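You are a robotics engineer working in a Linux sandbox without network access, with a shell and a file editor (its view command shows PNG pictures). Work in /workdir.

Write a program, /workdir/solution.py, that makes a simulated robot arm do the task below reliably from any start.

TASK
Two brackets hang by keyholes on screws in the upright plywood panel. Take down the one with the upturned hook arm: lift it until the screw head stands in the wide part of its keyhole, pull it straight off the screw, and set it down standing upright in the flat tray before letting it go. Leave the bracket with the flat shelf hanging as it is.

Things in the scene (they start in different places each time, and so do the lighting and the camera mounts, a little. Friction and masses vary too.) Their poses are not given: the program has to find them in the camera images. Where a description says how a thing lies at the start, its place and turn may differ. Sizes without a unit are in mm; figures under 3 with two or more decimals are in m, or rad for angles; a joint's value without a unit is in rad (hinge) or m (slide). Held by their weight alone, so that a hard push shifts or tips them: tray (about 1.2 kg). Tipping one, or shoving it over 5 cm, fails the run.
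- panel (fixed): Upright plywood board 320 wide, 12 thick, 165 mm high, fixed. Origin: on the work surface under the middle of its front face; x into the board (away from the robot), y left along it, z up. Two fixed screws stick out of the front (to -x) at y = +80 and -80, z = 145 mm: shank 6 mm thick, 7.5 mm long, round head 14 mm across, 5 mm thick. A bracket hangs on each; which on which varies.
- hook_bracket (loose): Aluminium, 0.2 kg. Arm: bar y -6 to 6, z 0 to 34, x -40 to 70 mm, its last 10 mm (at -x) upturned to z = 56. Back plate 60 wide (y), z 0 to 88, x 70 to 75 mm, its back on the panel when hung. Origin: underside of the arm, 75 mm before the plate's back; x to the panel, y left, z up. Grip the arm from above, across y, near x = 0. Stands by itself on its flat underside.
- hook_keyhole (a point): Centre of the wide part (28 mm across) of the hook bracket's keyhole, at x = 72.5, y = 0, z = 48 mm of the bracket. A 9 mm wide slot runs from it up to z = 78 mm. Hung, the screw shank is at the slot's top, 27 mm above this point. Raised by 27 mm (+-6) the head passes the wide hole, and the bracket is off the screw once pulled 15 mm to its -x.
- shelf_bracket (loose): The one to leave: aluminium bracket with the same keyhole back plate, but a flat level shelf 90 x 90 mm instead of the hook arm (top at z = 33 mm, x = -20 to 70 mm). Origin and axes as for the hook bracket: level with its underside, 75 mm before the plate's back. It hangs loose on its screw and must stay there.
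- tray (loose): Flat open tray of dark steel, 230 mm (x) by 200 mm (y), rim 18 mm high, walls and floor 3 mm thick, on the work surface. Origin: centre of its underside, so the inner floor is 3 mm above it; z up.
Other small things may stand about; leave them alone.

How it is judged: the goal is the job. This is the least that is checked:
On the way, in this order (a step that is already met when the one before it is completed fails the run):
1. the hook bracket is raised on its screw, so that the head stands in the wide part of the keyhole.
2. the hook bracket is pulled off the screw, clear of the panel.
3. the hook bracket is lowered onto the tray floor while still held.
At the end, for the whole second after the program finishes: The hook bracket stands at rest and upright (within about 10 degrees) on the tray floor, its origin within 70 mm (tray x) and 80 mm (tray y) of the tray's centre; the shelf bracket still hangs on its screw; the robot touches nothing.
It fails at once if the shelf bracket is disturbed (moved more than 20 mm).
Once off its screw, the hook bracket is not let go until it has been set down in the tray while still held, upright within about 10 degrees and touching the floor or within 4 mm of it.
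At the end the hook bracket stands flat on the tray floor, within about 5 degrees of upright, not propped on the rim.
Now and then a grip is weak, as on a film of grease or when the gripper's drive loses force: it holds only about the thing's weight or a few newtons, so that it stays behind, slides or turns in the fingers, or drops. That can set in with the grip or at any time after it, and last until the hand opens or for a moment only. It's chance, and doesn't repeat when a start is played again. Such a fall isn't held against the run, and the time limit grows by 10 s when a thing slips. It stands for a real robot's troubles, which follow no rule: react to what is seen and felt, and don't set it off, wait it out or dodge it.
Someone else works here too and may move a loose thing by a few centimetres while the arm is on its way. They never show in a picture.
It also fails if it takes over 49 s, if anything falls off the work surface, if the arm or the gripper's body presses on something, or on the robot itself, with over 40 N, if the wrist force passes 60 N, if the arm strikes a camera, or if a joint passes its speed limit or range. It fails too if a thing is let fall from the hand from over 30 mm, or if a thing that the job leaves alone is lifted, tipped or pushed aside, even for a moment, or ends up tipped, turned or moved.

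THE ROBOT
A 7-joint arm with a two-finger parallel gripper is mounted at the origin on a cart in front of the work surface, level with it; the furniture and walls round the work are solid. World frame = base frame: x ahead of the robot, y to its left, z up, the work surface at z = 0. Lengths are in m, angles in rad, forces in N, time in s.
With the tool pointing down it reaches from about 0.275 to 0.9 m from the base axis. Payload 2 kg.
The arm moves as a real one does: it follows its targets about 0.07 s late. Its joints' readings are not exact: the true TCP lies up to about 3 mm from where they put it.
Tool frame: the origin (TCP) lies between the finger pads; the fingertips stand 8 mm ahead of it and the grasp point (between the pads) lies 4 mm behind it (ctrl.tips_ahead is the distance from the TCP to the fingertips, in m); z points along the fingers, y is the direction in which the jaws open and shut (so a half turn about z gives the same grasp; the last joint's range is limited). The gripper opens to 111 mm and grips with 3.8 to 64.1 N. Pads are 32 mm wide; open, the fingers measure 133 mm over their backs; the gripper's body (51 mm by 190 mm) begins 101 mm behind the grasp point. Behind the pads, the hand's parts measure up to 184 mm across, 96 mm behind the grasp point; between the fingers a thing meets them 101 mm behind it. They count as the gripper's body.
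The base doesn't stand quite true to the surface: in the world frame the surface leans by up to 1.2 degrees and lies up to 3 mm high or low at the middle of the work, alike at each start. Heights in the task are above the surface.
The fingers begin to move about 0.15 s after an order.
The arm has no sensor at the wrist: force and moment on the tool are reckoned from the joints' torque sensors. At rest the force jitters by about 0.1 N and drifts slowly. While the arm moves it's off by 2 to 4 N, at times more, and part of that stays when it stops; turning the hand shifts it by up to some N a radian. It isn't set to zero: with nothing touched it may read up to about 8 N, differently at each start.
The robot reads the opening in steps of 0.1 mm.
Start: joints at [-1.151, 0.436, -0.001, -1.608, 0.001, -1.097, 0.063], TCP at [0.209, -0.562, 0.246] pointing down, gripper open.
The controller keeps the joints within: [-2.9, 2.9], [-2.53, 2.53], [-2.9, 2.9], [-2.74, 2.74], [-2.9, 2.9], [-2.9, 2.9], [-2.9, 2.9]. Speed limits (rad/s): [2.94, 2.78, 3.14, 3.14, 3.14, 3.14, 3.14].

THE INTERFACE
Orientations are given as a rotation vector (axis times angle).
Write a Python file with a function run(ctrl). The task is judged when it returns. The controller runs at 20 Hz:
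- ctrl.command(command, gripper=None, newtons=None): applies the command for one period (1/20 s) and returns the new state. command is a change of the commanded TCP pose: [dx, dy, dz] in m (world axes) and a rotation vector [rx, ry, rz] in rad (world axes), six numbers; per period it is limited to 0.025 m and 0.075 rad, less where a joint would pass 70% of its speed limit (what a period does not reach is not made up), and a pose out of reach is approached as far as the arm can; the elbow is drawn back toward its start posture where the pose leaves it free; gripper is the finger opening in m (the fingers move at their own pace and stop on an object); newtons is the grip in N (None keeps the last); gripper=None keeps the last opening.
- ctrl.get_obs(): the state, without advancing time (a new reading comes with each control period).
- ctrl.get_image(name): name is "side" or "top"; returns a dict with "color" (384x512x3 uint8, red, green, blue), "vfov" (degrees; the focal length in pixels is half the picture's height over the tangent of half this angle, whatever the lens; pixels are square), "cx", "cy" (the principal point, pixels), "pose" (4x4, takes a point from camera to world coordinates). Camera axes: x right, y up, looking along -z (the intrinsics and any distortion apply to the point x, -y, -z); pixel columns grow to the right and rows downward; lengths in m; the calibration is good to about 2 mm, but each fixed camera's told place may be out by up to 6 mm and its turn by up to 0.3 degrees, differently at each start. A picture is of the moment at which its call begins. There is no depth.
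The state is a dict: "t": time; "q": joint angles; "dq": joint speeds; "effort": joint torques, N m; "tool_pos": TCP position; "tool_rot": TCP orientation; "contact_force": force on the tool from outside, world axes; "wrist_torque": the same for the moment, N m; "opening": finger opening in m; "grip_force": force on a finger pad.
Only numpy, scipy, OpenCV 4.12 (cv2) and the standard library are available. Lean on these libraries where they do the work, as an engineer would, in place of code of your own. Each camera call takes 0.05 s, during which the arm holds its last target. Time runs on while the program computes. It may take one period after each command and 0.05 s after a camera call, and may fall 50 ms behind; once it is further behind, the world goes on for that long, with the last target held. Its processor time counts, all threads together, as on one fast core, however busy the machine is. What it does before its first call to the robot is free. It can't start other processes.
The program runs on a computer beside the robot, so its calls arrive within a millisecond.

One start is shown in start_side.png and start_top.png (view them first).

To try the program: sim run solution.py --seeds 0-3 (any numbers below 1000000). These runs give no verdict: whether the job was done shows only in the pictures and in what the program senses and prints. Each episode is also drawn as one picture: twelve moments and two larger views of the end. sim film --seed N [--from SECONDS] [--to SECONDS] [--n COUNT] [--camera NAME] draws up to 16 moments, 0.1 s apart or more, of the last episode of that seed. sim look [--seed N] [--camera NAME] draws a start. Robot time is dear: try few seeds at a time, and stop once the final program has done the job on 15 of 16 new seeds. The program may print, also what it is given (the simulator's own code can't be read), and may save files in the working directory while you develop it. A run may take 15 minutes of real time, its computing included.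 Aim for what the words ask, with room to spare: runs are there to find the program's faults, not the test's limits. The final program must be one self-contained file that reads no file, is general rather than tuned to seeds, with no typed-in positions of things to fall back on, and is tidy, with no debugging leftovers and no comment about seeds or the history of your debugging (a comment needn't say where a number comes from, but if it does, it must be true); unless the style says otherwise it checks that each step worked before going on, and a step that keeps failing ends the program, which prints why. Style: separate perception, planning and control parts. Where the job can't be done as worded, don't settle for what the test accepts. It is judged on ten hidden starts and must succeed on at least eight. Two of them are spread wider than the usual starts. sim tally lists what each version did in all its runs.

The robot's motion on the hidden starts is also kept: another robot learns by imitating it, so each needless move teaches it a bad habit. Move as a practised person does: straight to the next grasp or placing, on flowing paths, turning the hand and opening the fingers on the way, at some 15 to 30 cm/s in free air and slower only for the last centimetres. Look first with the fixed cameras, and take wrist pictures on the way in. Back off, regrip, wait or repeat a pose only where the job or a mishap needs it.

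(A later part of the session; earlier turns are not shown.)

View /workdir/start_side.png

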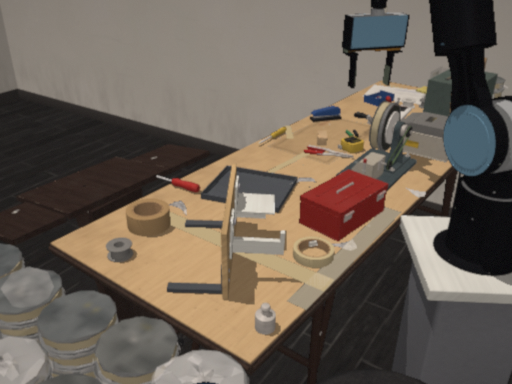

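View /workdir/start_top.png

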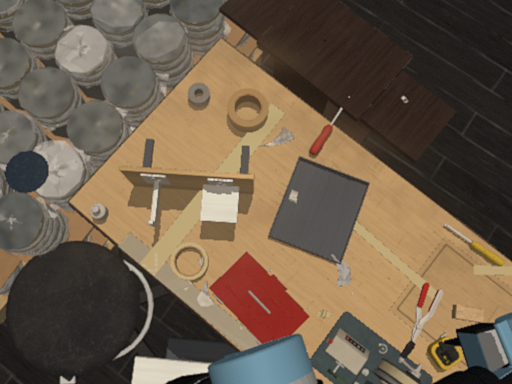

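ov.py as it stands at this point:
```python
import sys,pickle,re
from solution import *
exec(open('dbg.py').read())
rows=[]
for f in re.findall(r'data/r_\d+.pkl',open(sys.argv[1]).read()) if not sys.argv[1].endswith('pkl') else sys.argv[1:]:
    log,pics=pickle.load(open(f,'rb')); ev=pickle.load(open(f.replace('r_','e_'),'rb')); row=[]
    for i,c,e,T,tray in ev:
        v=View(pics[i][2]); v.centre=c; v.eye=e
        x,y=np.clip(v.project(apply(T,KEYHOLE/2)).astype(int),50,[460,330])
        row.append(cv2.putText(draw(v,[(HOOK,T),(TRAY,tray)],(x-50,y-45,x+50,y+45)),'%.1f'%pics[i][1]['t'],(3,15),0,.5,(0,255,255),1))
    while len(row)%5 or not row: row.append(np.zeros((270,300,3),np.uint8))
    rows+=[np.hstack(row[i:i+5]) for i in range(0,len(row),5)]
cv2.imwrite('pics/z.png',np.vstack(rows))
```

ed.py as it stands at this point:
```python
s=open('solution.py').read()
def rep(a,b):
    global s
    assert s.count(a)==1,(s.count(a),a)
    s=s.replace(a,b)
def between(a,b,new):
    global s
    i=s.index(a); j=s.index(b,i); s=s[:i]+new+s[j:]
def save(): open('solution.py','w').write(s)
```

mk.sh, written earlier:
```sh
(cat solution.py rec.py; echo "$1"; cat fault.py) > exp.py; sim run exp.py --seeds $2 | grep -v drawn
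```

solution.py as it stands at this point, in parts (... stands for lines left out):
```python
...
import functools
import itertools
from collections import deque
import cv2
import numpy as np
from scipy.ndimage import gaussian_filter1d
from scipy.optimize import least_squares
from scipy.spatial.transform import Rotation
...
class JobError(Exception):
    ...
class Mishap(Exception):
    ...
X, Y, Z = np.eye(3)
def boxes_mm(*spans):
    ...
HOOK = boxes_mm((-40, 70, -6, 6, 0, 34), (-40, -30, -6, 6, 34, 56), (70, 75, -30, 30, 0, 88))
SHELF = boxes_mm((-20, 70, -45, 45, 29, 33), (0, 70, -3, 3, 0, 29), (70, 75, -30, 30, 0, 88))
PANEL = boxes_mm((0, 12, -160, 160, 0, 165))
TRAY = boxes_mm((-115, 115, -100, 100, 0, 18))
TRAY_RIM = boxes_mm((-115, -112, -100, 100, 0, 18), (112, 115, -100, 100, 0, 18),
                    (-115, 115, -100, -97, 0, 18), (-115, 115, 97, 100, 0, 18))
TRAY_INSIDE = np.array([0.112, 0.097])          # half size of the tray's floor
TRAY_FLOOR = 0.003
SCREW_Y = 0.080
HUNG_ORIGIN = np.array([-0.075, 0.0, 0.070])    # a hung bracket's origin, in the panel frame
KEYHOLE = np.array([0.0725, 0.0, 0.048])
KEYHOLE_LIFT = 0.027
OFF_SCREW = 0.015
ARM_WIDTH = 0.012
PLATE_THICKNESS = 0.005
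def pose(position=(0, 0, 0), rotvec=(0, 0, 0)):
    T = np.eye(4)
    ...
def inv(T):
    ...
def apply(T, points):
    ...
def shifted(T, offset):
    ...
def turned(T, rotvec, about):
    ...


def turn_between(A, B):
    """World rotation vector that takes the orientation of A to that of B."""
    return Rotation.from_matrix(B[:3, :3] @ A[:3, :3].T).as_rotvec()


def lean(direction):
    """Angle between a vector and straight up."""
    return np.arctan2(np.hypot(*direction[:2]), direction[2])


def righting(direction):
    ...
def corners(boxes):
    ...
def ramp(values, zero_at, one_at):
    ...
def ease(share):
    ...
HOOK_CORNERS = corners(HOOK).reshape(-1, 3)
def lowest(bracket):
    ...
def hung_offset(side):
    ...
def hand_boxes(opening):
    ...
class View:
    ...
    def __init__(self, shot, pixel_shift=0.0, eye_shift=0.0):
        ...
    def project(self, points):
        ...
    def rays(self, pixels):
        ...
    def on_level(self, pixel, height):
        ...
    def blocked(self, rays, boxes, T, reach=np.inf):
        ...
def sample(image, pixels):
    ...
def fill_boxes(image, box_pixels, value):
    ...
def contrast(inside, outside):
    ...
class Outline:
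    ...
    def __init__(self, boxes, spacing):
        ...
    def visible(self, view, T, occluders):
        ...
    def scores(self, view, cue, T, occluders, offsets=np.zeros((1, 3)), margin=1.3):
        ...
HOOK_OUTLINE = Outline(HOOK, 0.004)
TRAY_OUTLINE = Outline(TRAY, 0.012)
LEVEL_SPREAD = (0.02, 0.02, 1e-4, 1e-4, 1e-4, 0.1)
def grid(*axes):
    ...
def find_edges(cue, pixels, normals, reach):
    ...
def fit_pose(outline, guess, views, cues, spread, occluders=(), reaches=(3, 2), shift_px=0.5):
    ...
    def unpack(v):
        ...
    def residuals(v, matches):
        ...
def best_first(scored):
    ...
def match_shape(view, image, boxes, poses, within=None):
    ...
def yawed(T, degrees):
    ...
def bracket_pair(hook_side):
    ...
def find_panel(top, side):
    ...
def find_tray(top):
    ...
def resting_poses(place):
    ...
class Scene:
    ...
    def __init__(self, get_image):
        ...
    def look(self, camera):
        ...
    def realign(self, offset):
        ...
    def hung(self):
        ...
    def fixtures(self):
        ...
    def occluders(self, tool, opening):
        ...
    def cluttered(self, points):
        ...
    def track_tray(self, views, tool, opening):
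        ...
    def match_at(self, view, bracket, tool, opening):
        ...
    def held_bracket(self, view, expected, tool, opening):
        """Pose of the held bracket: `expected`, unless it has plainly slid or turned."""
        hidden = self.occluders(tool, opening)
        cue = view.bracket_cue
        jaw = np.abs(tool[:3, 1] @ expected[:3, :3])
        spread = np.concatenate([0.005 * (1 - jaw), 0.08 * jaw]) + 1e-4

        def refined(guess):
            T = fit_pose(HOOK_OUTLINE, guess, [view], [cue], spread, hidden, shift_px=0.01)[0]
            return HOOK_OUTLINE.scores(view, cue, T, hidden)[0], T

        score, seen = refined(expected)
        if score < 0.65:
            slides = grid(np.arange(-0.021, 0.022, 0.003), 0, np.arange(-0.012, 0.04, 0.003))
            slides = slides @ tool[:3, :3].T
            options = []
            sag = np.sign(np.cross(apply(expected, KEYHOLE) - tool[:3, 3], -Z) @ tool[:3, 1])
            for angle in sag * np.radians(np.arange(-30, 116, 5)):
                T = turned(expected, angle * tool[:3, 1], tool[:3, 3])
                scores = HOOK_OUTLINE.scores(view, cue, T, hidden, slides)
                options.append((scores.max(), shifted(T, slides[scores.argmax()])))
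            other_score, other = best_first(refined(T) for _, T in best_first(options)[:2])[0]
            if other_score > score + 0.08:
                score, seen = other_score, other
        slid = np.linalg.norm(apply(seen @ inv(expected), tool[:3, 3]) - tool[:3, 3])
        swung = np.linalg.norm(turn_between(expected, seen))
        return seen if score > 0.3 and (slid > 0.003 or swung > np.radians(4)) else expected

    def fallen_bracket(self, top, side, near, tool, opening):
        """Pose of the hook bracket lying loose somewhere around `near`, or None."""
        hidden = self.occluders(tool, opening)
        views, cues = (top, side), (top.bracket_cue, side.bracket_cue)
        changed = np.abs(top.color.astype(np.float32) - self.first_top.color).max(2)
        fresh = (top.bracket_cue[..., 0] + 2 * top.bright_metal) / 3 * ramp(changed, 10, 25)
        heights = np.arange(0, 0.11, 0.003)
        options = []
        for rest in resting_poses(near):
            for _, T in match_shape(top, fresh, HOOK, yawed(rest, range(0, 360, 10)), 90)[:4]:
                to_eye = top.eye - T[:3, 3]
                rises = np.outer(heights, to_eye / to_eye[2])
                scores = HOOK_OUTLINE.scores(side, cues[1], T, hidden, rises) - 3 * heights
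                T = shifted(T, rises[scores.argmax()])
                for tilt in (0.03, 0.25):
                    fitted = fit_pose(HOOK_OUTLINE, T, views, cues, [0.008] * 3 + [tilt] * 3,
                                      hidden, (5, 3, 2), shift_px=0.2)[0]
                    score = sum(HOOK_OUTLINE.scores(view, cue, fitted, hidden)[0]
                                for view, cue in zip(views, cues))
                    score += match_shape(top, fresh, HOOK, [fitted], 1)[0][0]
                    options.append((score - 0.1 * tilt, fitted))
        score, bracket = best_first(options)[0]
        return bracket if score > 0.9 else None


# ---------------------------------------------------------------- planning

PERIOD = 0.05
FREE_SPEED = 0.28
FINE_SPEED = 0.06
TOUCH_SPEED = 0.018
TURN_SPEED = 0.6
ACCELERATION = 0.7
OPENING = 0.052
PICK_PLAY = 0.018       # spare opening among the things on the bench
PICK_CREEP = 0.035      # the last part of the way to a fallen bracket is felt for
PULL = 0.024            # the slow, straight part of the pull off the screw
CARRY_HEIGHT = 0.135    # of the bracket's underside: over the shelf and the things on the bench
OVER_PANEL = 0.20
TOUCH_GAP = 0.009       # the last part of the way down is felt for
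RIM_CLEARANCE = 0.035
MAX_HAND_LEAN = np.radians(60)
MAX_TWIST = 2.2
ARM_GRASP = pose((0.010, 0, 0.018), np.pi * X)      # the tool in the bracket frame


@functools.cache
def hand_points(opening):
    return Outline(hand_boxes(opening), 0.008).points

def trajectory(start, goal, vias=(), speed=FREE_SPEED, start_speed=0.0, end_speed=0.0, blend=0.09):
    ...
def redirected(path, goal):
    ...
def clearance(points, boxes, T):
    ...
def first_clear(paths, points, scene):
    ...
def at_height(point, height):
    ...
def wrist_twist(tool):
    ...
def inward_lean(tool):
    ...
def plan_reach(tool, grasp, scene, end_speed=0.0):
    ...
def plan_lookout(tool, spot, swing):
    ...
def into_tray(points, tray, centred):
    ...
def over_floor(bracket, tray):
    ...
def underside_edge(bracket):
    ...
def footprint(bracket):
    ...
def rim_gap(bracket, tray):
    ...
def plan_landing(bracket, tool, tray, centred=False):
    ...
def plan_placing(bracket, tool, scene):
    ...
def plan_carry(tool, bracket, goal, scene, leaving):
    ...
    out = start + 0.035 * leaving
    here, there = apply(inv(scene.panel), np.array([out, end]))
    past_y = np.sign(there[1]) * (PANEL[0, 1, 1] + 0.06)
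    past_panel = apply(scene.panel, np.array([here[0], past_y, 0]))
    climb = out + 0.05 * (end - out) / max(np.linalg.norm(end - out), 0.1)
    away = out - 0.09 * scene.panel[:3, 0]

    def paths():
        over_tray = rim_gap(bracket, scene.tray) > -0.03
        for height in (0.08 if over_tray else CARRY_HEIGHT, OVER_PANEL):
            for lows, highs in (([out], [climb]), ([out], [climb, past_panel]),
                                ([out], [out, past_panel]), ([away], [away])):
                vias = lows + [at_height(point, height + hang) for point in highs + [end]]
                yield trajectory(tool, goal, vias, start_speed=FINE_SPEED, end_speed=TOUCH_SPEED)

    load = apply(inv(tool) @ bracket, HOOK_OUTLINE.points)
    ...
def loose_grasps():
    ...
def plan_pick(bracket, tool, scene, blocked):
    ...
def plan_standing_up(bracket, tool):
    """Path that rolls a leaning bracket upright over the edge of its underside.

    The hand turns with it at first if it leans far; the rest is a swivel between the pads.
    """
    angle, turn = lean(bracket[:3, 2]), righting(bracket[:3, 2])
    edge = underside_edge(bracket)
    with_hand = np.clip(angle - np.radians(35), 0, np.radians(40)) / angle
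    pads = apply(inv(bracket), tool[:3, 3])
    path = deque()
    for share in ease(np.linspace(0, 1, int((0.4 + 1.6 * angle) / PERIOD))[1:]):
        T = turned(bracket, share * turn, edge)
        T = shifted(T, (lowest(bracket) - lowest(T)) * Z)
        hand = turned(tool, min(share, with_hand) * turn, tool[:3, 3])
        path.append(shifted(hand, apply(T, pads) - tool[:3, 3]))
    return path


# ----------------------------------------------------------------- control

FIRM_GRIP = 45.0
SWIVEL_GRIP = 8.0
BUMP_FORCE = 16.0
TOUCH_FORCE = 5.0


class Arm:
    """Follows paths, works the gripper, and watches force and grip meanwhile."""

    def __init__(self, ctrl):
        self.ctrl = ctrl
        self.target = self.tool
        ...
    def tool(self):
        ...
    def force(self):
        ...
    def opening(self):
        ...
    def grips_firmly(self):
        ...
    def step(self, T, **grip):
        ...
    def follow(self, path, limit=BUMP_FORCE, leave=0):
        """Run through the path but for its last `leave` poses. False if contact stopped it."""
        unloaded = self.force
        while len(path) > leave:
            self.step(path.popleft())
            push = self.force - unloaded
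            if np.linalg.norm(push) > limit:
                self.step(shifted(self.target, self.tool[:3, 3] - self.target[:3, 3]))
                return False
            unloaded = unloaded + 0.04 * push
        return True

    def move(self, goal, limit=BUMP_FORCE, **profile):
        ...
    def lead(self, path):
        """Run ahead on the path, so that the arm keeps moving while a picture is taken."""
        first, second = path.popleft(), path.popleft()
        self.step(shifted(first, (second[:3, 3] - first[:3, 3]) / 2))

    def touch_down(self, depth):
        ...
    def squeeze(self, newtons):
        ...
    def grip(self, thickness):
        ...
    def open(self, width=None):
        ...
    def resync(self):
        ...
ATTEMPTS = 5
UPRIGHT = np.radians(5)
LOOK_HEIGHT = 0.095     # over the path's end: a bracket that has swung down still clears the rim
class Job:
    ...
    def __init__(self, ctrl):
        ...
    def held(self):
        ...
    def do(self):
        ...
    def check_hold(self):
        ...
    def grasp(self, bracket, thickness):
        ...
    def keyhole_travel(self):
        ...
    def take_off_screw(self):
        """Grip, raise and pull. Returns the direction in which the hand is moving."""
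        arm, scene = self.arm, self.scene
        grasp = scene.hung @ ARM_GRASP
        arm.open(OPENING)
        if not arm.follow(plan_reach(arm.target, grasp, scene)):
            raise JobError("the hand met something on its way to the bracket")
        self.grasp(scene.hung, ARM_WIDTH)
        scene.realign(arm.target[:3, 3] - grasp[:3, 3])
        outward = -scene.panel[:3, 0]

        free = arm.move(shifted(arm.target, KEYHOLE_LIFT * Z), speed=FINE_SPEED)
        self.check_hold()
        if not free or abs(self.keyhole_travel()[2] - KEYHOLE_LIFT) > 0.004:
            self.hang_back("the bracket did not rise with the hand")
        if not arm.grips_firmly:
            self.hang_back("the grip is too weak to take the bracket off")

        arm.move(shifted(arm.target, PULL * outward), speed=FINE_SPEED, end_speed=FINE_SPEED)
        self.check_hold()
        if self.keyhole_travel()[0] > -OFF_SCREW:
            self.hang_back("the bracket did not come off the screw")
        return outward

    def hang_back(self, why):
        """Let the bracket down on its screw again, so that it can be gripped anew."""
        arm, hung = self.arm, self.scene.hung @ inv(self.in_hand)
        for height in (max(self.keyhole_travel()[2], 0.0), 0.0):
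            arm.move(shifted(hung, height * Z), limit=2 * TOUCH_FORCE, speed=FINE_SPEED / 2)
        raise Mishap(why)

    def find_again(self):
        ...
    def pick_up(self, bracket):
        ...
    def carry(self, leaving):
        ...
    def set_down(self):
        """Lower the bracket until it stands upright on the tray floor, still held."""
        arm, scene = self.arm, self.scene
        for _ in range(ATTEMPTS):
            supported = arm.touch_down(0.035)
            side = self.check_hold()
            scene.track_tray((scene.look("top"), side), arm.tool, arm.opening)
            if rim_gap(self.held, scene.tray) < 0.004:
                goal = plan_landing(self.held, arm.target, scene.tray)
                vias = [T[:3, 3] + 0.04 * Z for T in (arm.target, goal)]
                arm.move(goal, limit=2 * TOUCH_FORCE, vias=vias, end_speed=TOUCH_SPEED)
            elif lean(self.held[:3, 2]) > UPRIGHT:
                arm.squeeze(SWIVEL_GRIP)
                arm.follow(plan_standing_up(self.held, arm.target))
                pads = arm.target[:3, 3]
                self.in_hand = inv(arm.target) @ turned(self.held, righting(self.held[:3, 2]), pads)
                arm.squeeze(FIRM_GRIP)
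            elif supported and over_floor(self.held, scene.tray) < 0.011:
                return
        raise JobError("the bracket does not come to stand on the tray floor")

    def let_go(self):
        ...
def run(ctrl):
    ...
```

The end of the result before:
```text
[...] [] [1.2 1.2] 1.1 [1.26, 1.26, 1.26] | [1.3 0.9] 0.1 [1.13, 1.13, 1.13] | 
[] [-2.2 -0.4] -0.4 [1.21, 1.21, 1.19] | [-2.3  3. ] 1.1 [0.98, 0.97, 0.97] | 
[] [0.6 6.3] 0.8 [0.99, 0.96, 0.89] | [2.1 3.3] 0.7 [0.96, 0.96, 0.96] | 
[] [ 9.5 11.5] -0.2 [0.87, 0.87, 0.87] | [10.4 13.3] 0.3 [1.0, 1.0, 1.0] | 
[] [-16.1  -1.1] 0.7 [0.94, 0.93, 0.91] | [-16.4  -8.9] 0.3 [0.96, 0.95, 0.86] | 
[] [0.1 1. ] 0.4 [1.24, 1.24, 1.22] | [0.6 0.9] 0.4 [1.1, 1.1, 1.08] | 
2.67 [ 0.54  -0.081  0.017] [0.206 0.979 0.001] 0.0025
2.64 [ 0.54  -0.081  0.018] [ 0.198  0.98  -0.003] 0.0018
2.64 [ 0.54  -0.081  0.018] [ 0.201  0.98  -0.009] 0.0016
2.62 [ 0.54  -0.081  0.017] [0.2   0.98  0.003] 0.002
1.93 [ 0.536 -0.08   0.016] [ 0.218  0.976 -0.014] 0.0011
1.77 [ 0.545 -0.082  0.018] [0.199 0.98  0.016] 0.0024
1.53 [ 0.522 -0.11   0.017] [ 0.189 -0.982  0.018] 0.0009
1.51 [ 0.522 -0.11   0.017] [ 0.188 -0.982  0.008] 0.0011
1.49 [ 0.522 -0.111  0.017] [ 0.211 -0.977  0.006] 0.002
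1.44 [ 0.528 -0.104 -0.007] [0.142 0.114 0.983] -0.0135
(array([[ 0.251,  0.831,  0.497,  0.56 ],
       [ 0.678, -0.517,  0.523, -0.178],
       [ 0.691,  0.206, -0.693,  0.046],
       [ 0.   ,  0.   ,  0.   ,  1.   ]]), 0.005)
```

```bash
cd /workdir; sed -i 's/TURN_SPEED = 0.6/TURN_SPEED = 0.7/; s/bracket if score > 0.9 else/bracket if score > 1.2 else/' solution.py
(sh mk.sh "MODE,DELAY,LEN='drop',22,8" 11-12; sh mk.sh "MODE,DELAY,LEN='weak',20,500;ARM_GRASP[0,3]=-0.015" 13; sh mk.sh "MODE,DELAY,LEN='drop',48,8" 16) > run.log; cat run.log; python3 ov.py run.log
```

View /workdir/pics/z.png

```text
seed 11: ran (19.25 s, 0.75 s of it while the program computed)
  peaks (forces smoothed over 0.04 s; joint_speed as a share of its limit): {'wrist_N': 11.26, 'joint_speed': 0.22}
  printed:
    0.19 __init__(285ms) [ 0.575 -0.018  0.001] 1 tray [ 0.487 -0.33 ]
    4.09 realign(0ms) [0.3 1.5 0. ]
    4.69 held_bracket(7ms) 0.84
    5.19 held_bracket(8ms) 0.84
    inject drop 5.2417
    Trying again: the bracket slipped out of the fingers.
    6.34 match_at(0ms) -0.35
    8.94 match_at(0ms) -0.35
    8.94 track_tray(84ms) [ 0.487 -0.327]
    9.60 fallen_bracket(1372ms) pos [0.473 0.1   0.004] up [-0.019  0.013  1.   ] low 0.003
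    15.55 held_bracket(7ms) 0.72
    15.60 track_tray(84ms) [ 0.485 -0.327]
    16.85 held_bracket(75ms) 0.59
    16.90 track_tray(71ms) [ 0.485 -0.328]
    16.90 set_down(220ms) low 2.5 gap 49
    17.95 match_at(0ms) 0.66
    The hook bracket stands in the tray.
    data/r_3081852.pkl
seed 12: ran (19.77 s, 0.82 s of it while the program computed)
  peaks (forces smoothed over 0.04 s; joint_speed as a share of its limit): {'wrist_N': 8.35, 'joint_speed': 0.71}
  printed:
    0.20 __init__(292ms) [ 0.664 -0.009  0.001] -1 tray [ 0.578 -0.33 ]
    3.80 realign(0ms) [0. 0. 0.]
    4.40 held_bracket(11ms) 0.70
    4.90 held_bracket(11ms) 0.67
    inject drop 4.95
    Trying again: the bracket slipped out of the fingers.
    6.05 match_at(0ms) -0.13
    8.45 match_at(0ms) -0.12
    8.45 track_tray(83ms) [ 0.579 -0.33 ]
    9.18 fallen_bracket(1332ms) pos [ 0.54  -0.08   0.018] up [0.207 0.978 0.002] low 0.003
    16.02 held_bracket(87ms) 0.63 SLIP [0.4 1.4 3.1] [-1.   0.3 -0. ]
    16.07 track_tray(81ms) [ 0.579 -0.33 ]
    17.38 held_bracket(79ms) 0.49
    17.43 track_tray(60ms) [ 0.579 -0.33 ]
    17.43 set_down(204ms) low 2.9 gap 51
    18.48 match_at(1ms) 0.56
    The hook bracket stands in the tray.
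    data/r_3124323.pkl
2 run
seed 13: ran (13.63 s, 0.08 s of it while the program computed)
  peaks (forces smoothed over 0.04 s; joint_speed as a share of its limit): {'wrist_N': 7.11, 'joint_speed': 0.72}; upsets: ['tray was moved 32 mm at 6.4 s']
  printed:
    0.18 __init__(292ms) [0.643 0.096 0.001] -1 tray [ 0.497 -0.418]
    4.03 realign(0ms) [0.2 2.1 0. ]
    4.63 held_bracket(7ms) 0.82
    inject weak 5.0333
    5.13 held_bracket(11ms) 0.74
    7.03 held_bracket(112ms) 0.66 SLIP [-36.4   3.6 -11.9] [ 7.2 71.4 -0.3]
    7.08 track_tray(58ms) [ 0.48  -0.435]
    8.38 held_bracket(11ms) 0.69
    8.43 track_tray(71ms) [ 0.48  -0.441]
    11.18 held_bracket(103ms) 0.59 SLIP [-2.   0.2  2.3] [ 0.  0. -0.]
    11.23 track_tray(84ms) [ 0.482 -0.442]
    11.23 set_down(499ms) low 3.4 gap 31
    12.33 match_at(2ms) 0.56
    The hook bracket stands in the tray.
    data/r_3311785.pkl
1 run
seed 16: ran (24.05 s, 0.8 s of it while the program computed)
  peaks (forces smoothed over 0.04 s; joint_speed as a share of its limit): {'wrist_N': 25.76, 'joint_speed': 0.39}; upsets: ['tray was moved 20 mm at 6.2 s']
  printed:
    0.20 __init__(279ms) [0.673 0.025 0.001] -1 tray [ 0.526 -0.415]
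    4.25 realign(0ms) [-0.5  4.9  0. ]
    4.85 held_bracket(11ms) 0.79
    5.35 held_bracket(12ms) 0.79
    inject drop 6.7
    6.95 held_bracket(115ms) 0.42 SLIP [-1.6 -0.2 -7.8] [ 0.  -0.5  0. ]
    7.05 track_tray(122ms) [ 0.543 -0.413]
    Trying again: the bracket slipped out of the fingers.
    7.95 match_at(0ms) -0.22
    11.10 match_at(0ms) -0.22
    11.10 track_tray(98ms) [ 0.544 -0.414]
    11.75 fallen_bracket(1434ms) pos [ 0.495 -0.446  0.017] up [0.171 0.972 0.162] low 0.000
    18.90 held_bracket(111ms) 0.58 SLIP [-2.9 40.5 19.6] [30.   1.5  1.3]
    18.95 track_tray(70ms) [ 0.543 -0.414]
    20.55 held_bracket(111ms) 0.65 SLIP [  2.1 -37.6  -0.9] [-44.2  -2.5   0.1]
    20.60 track_tray(85ms) [ 0.544 -0.414]
    21.65 held_bracket(117ms) 0.54
    21.70 track_tray(61ms) [ 0.543 -0.415]
    21.70 set_down(530ms) low 8.1 gap 51
    22.75 match_at(0ms) 0.59
    The hook bracket stands in the tray.
    data/r_3052857.pkl
1 run
```

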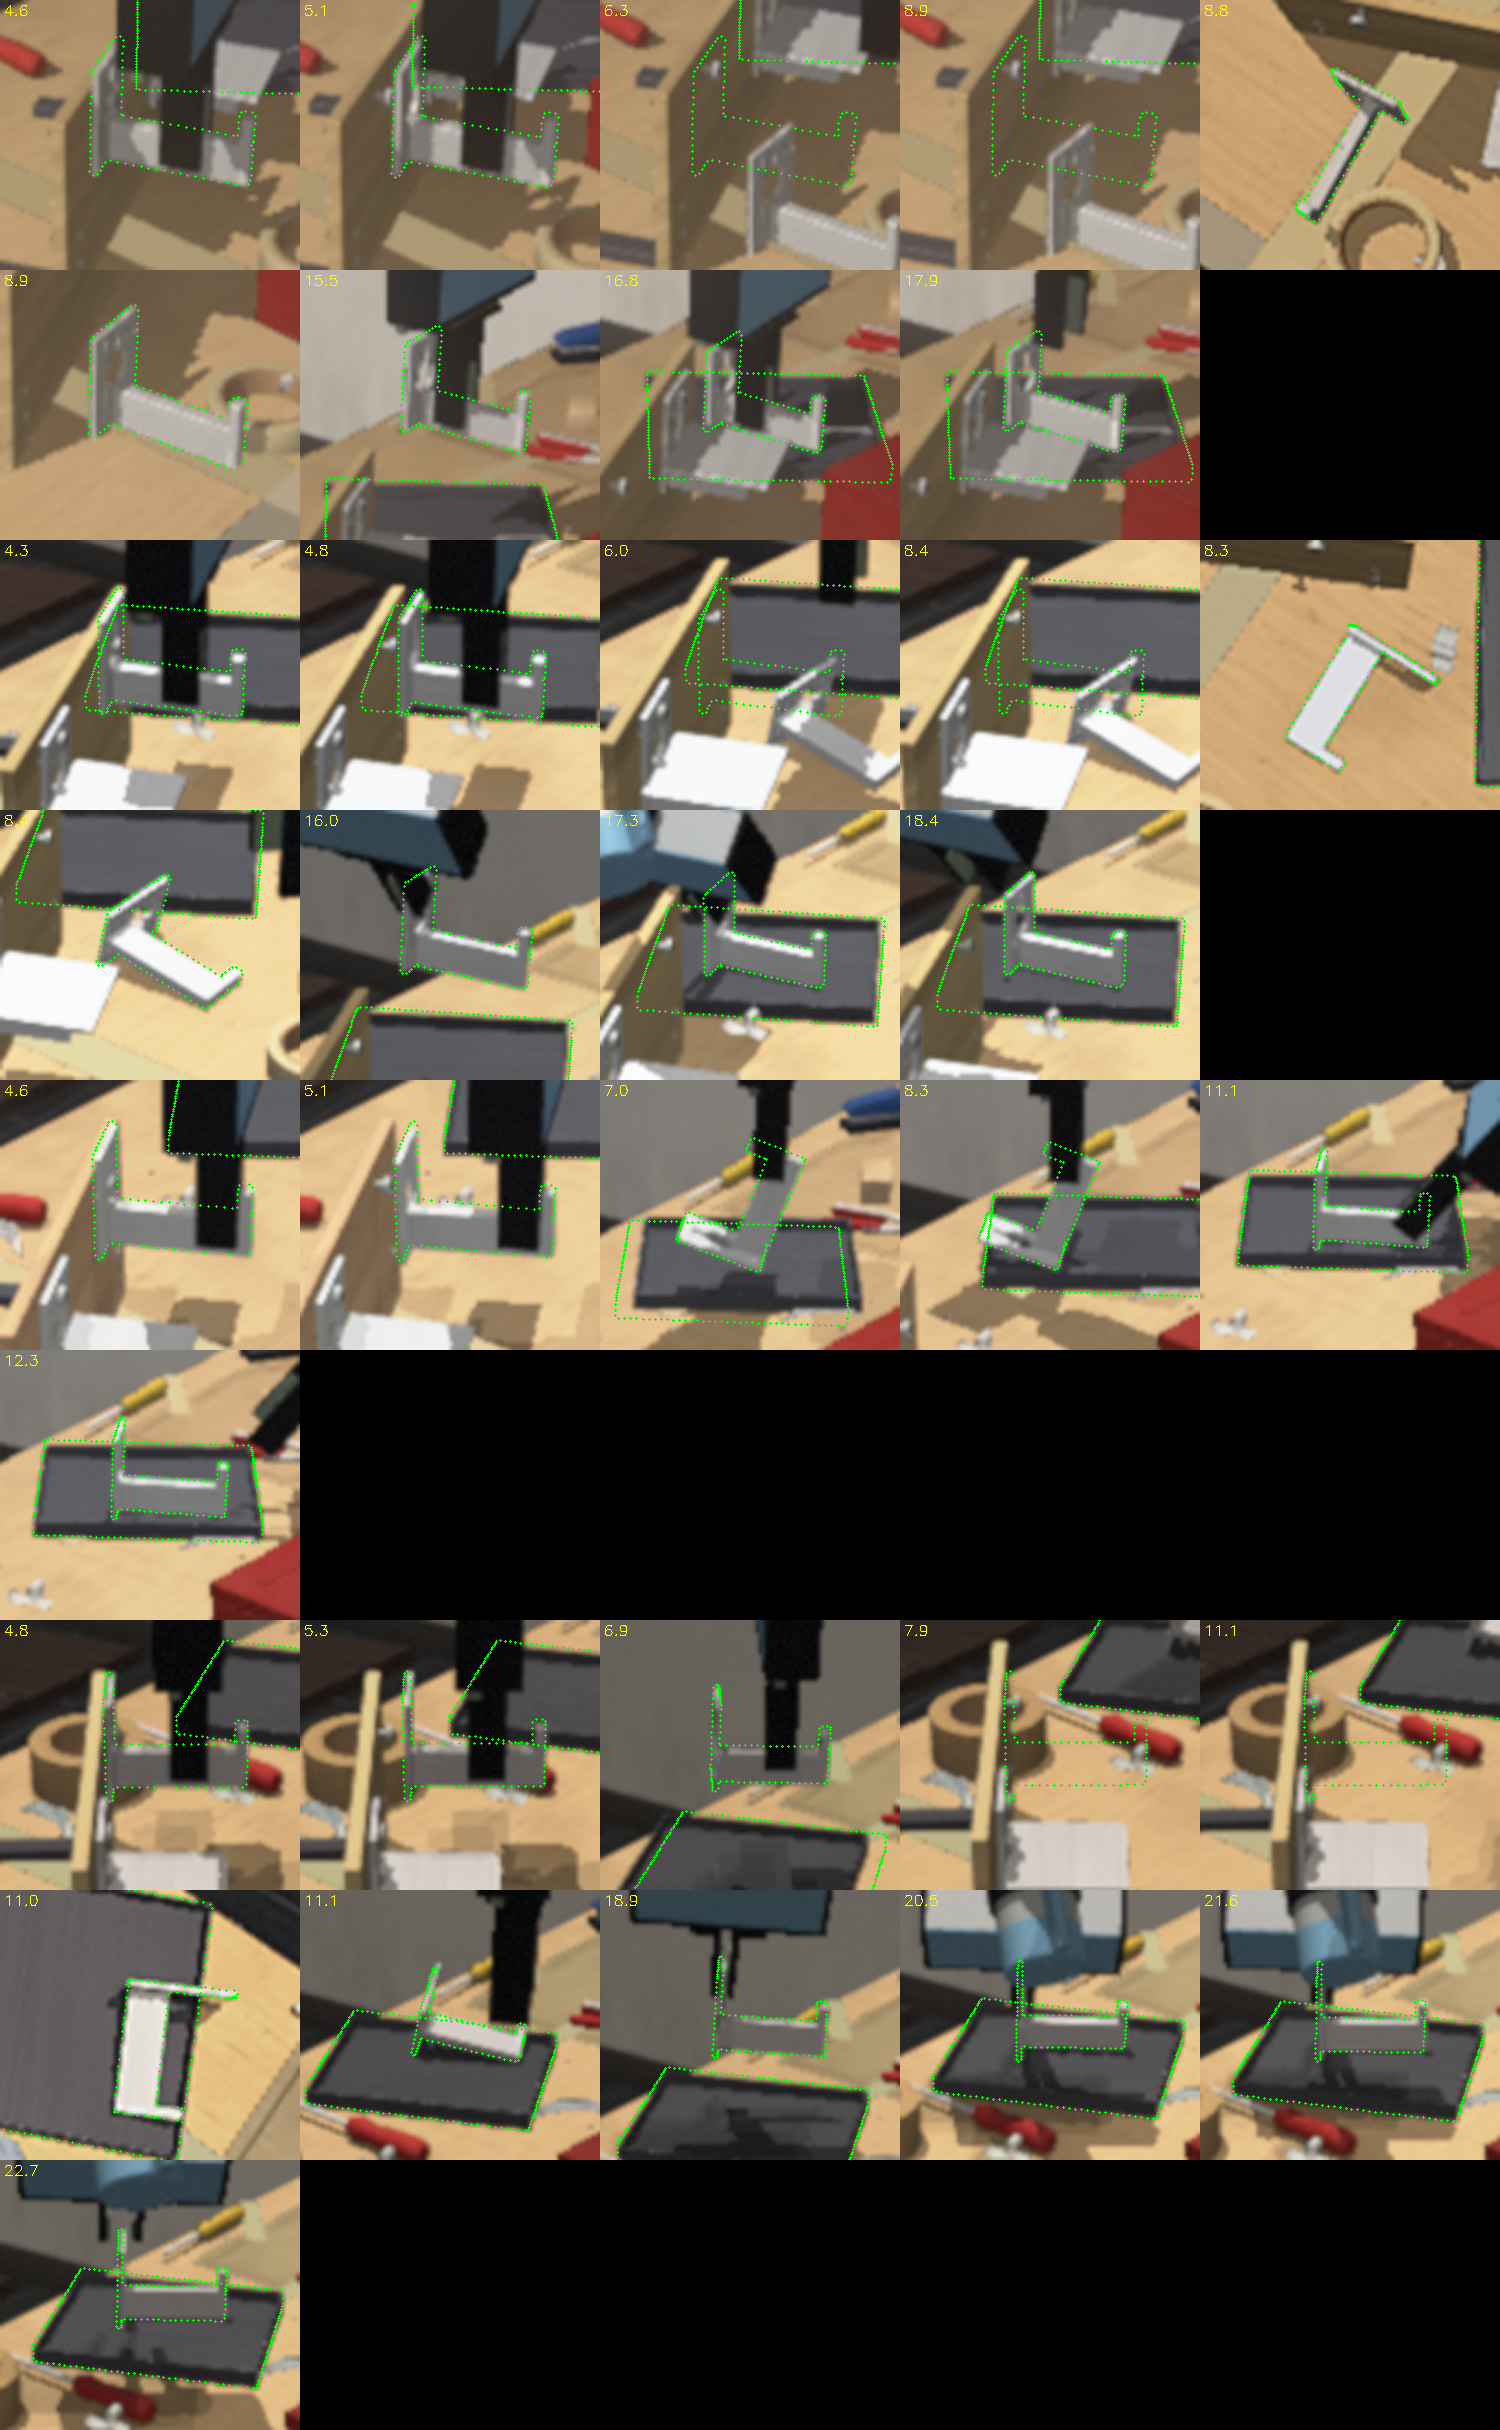

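```bash
cd /workdir; python3 - <<'E'
from ed import *
rep('''plainly slid or turned."""
''','''plainly slid or turned."""
        sight = view.eye - tool[:3, 3]
        if abs(sight @ tool[:3, 1]) < 0.5 * np.linalg.norm(sight):
            return expected     # the pads are seen edge-on, so a slip between them would not show
''')
rep("CARRY_HEIGHT = 0.135    # of the bracket's underside: over the shelf and the things on the bench\nOVER_PANEL = 0.20\n","")
rep("RIM_CLEARANCE = 0.035\n","""RIM_CLEARANCE = 0.035
# Heights of the carried bracket's underside, with room for it to swing down in a weak grip.
OVER_TRAY, OVER_BENCH, OVER_SHELF, OVER_PANEL = 0.08, 0.15, 0.175, 0.20
""")
rep('''
    def paths():
        over_tray = rim_gap(bracket, scene.tray) > -0.03
        for height in (0.08 if over_tray else CARRY_HEIGHT, OVER_PANEL):''','''    shelf_y = -scene.hook_side * SCREW_Y
    if rim_gap(bracket, scene.tray) > -0.03:
        least = OVER_TRAY
    else:
        least = OVER_SHELF if (here[1] - shelf_y) * (there[1] - shelf_y) < 0 else OVER_BENCH

    def paths():
        for height in (least, OVER_PANEL):''')
rep("    with_hand = np.clip(angle - np.radians(35), 0, np.radians(40)) / angle\n","    with_hand = max(0, min(angle - EASY_SWIVEL, EASY_SWIVEL - lean(-tool[:3, 2]))) / angle\n")
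rep("MAX_TWIST = 2.2\n","EASY_SWIVEL = np.radians(40)\nMAX_TWIST = 2.2\n")
rep("def lean(direction):",'''def halfway(A, B):
    return shifted(turned(A, turn_between(A, B) / 2, A[:3, 3]), (B - A)[:3, 3] / 2)


def lean(direction):''')
rep('''        first, second = path.popleft(), path.popleft()
        self.step(shifted(first, (second[:3, 3] - first[:3, 3]) / 2))
''',"        self.step(halfway(path.popleft(), path.popleft()))\n")
rep('''            self.step(path.popleft())
            push =''','''            racing = np.abs(self.ctrl.get_obs()["dq"]).max() > JOINT_SPEED
            self.step(halfway(self.target, path[0]) if racing else path.popleft())
            push =''')
rep("TOUCH_FORCE = 5.0\n","TOUCH_FORCE = 5.0\nJOINT_SPEED = 1.6       # rad/s: slow down before the controller would cut a step short\n")
rep("TOUCH_SPEED = 0.018","TOUCH_SPEED = 0.02")
rep("            supported = arm.touch_down(0.035)\n","            supported = arm.touch_down(0.035)\n            arm.resync()\n")
between("        arm.move(shifted(arm.target, PULL * outward)","    def hang_back",'''        for _ in range(2):
            arm.move(shifted(arm.target, PULL * outward), speed=FINE_SPEED, end_speed=FINE_SPEED)
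            self.check_hold()
            pulled = -self.keyhole_travel()[0]
            if pulled > OFF_SCREW:
                return outward
            if pulled < OFF_SCREW / 2:
                break
        self.hang_back("the bracket did not come off the screw")

''')
save()
E
(sh mk.sh "MODE,DELAY,LEN='weak',1,500" 17; sh mk.sh "MODE,DELAY,LEN='drop',9,2" 18; sh mk.sh "MODE,DELAY,LEN='weak',12,500" 20; sh mk.sh "MODE,DELAY,LEN='weak',14,500;ARM_GRASP[0,3]=-0.008" 21) > run.log; cat run.log; python3 ov.py run.log
```

View /workdir/pics/z.png

```text
seed 17: ran (14.4 s, 0.1 s of it while the program computed)
  peaks (forces smoothed over 0.04 s; joint_speed as a share of its limit): {'wrist_N': 24.52, 'joint_speed': 0.2}
  printed:
    0.20 __init__(291ms) [0.598 0.022 0.002] -1 tray [ 0.522 -0.315]
    3.75 realign(0ms) [0.2 1.4 0. ]
    inject weak 3.75
    4.35 held_bracket(15ms) 0.73
    Trying again: the grip is too weak to take the bracket off.
    5.70 match_at(0ms) 0.80
    6.25 realign(0ms) [0.2 1.1 0. ]
    6.85 held_bracket(113ms) 0.78 SLIP [ -4.    0.6 -12.4] [0.5 3.6 0. ]
    Trying again: the bracket slipped out of the fingers.
    7.35 match_at(0ms) 0.82
    8.25 realign(0ms) [0.  0.4 0. ]
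    8.85 held_bracket(8ms) 0.74
    9.35 held_bracket(9ms) 0.69
    10.80 held_bracket(123ms) 0.58
    10.85 track_tray(86ms) [ 0.521 -0.314]
    11.95 held_bracket(7ms) 0.72
    12.00 track_tray(86ms) [ 0.522 -0.311]
    12.00 set_down(162ms) low 4.8 gap 52
    13.10 match_at(0ms) 0.72
    The hook bracket stands in the tray.
    data/r_3278884.pkl
1 run
seed 18: stopped at 5.13 s: the force at the wrist passed 60 N (5.13 s, 0.09 s of it while the program computed)
  peaks (forces smoothed over 0.04 s; joint_speed as a share of its limit): {'wrist_N': 61.07, 'joint_speed': 0.21}
  printed:
    0.19 __init__(277ms) [0.56  0.106 0.   ] -1 tray [ 0.622 -0.244]
    3.99 realign(0ms) [0. 0. 0.]
    inject drop 4.3917
    4.59 held_bracket(103ms) 0.60
    Trying again: the bracket slipped out of the fingers.
1 run
seed 20: ran (11.15 s, 0.15 s of it while the program computed)
  peaks (forces smoothed over 0.04 s; joint_speed as a share of its limit): {'wrist_N': 7.11, 'joint_speed': 0.22}; upsets: ['tray was moved 26 mm at 1.4 s']
  printed:
    0.20 __init__(303ms) [ 0.557 -0.04   0.001] 1 tray [ 0.462 -0.359]
    4.35 realign(0ms) [-0.5  6.   0. ]
    4.95 held_bracket(7ms) 0.61
    inject weak 4.95
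    5.45 held_bracket(16ms) 0.70
    7.40 held_bracket(95ms) 0.48
    7.45 track_tray(95ms) [ 0.437 -0.338]
    8.70 held_bracket(95ms) 0.55
    8.75 track_tray(74ms) [ 0.439 -0.335]
    8.75 set_down(221ms) low 1.9 gap 37
    9.85 match_at(0ms) 0.65
    The hook bracket stands in the tray.
    data/r_3377676.pkl
1 run
seed 21: ran (11.92 s, 0.23 s of it while the program computed)
  peaks (forces smoothed over 0.04 s; joint_speed as a share of its limit): {'wrist_N': 10.5, 'joint_speed': 0.22}
  printed:
    0.28 __init__(304ms) [0.593 0.081 0.001] 1 tray [ 0.464 -0.394]
    4.53 realign(0ms) [0. 0. 0.]
    5.12 held_bracket(13ms) 0.66
    inject weak 5.225
    5.62 held_bracket(11ms) 0.63
    8.22 held_bracket(90ms) 0.49
    8.32 track_tray(92ms) [ 0.464 -0.391]
    9.47 held_bracket(110ms) 0.49
    9.53 track_tray(64ms) [ 0.466 -0.391]
    9.53 set_down(241ms) low 3.1 gap 53
    10.62 match_at(0ms) 0.58
    The hook bracket stands in the tray.
    data/r_3305067.pkl
1 run
```

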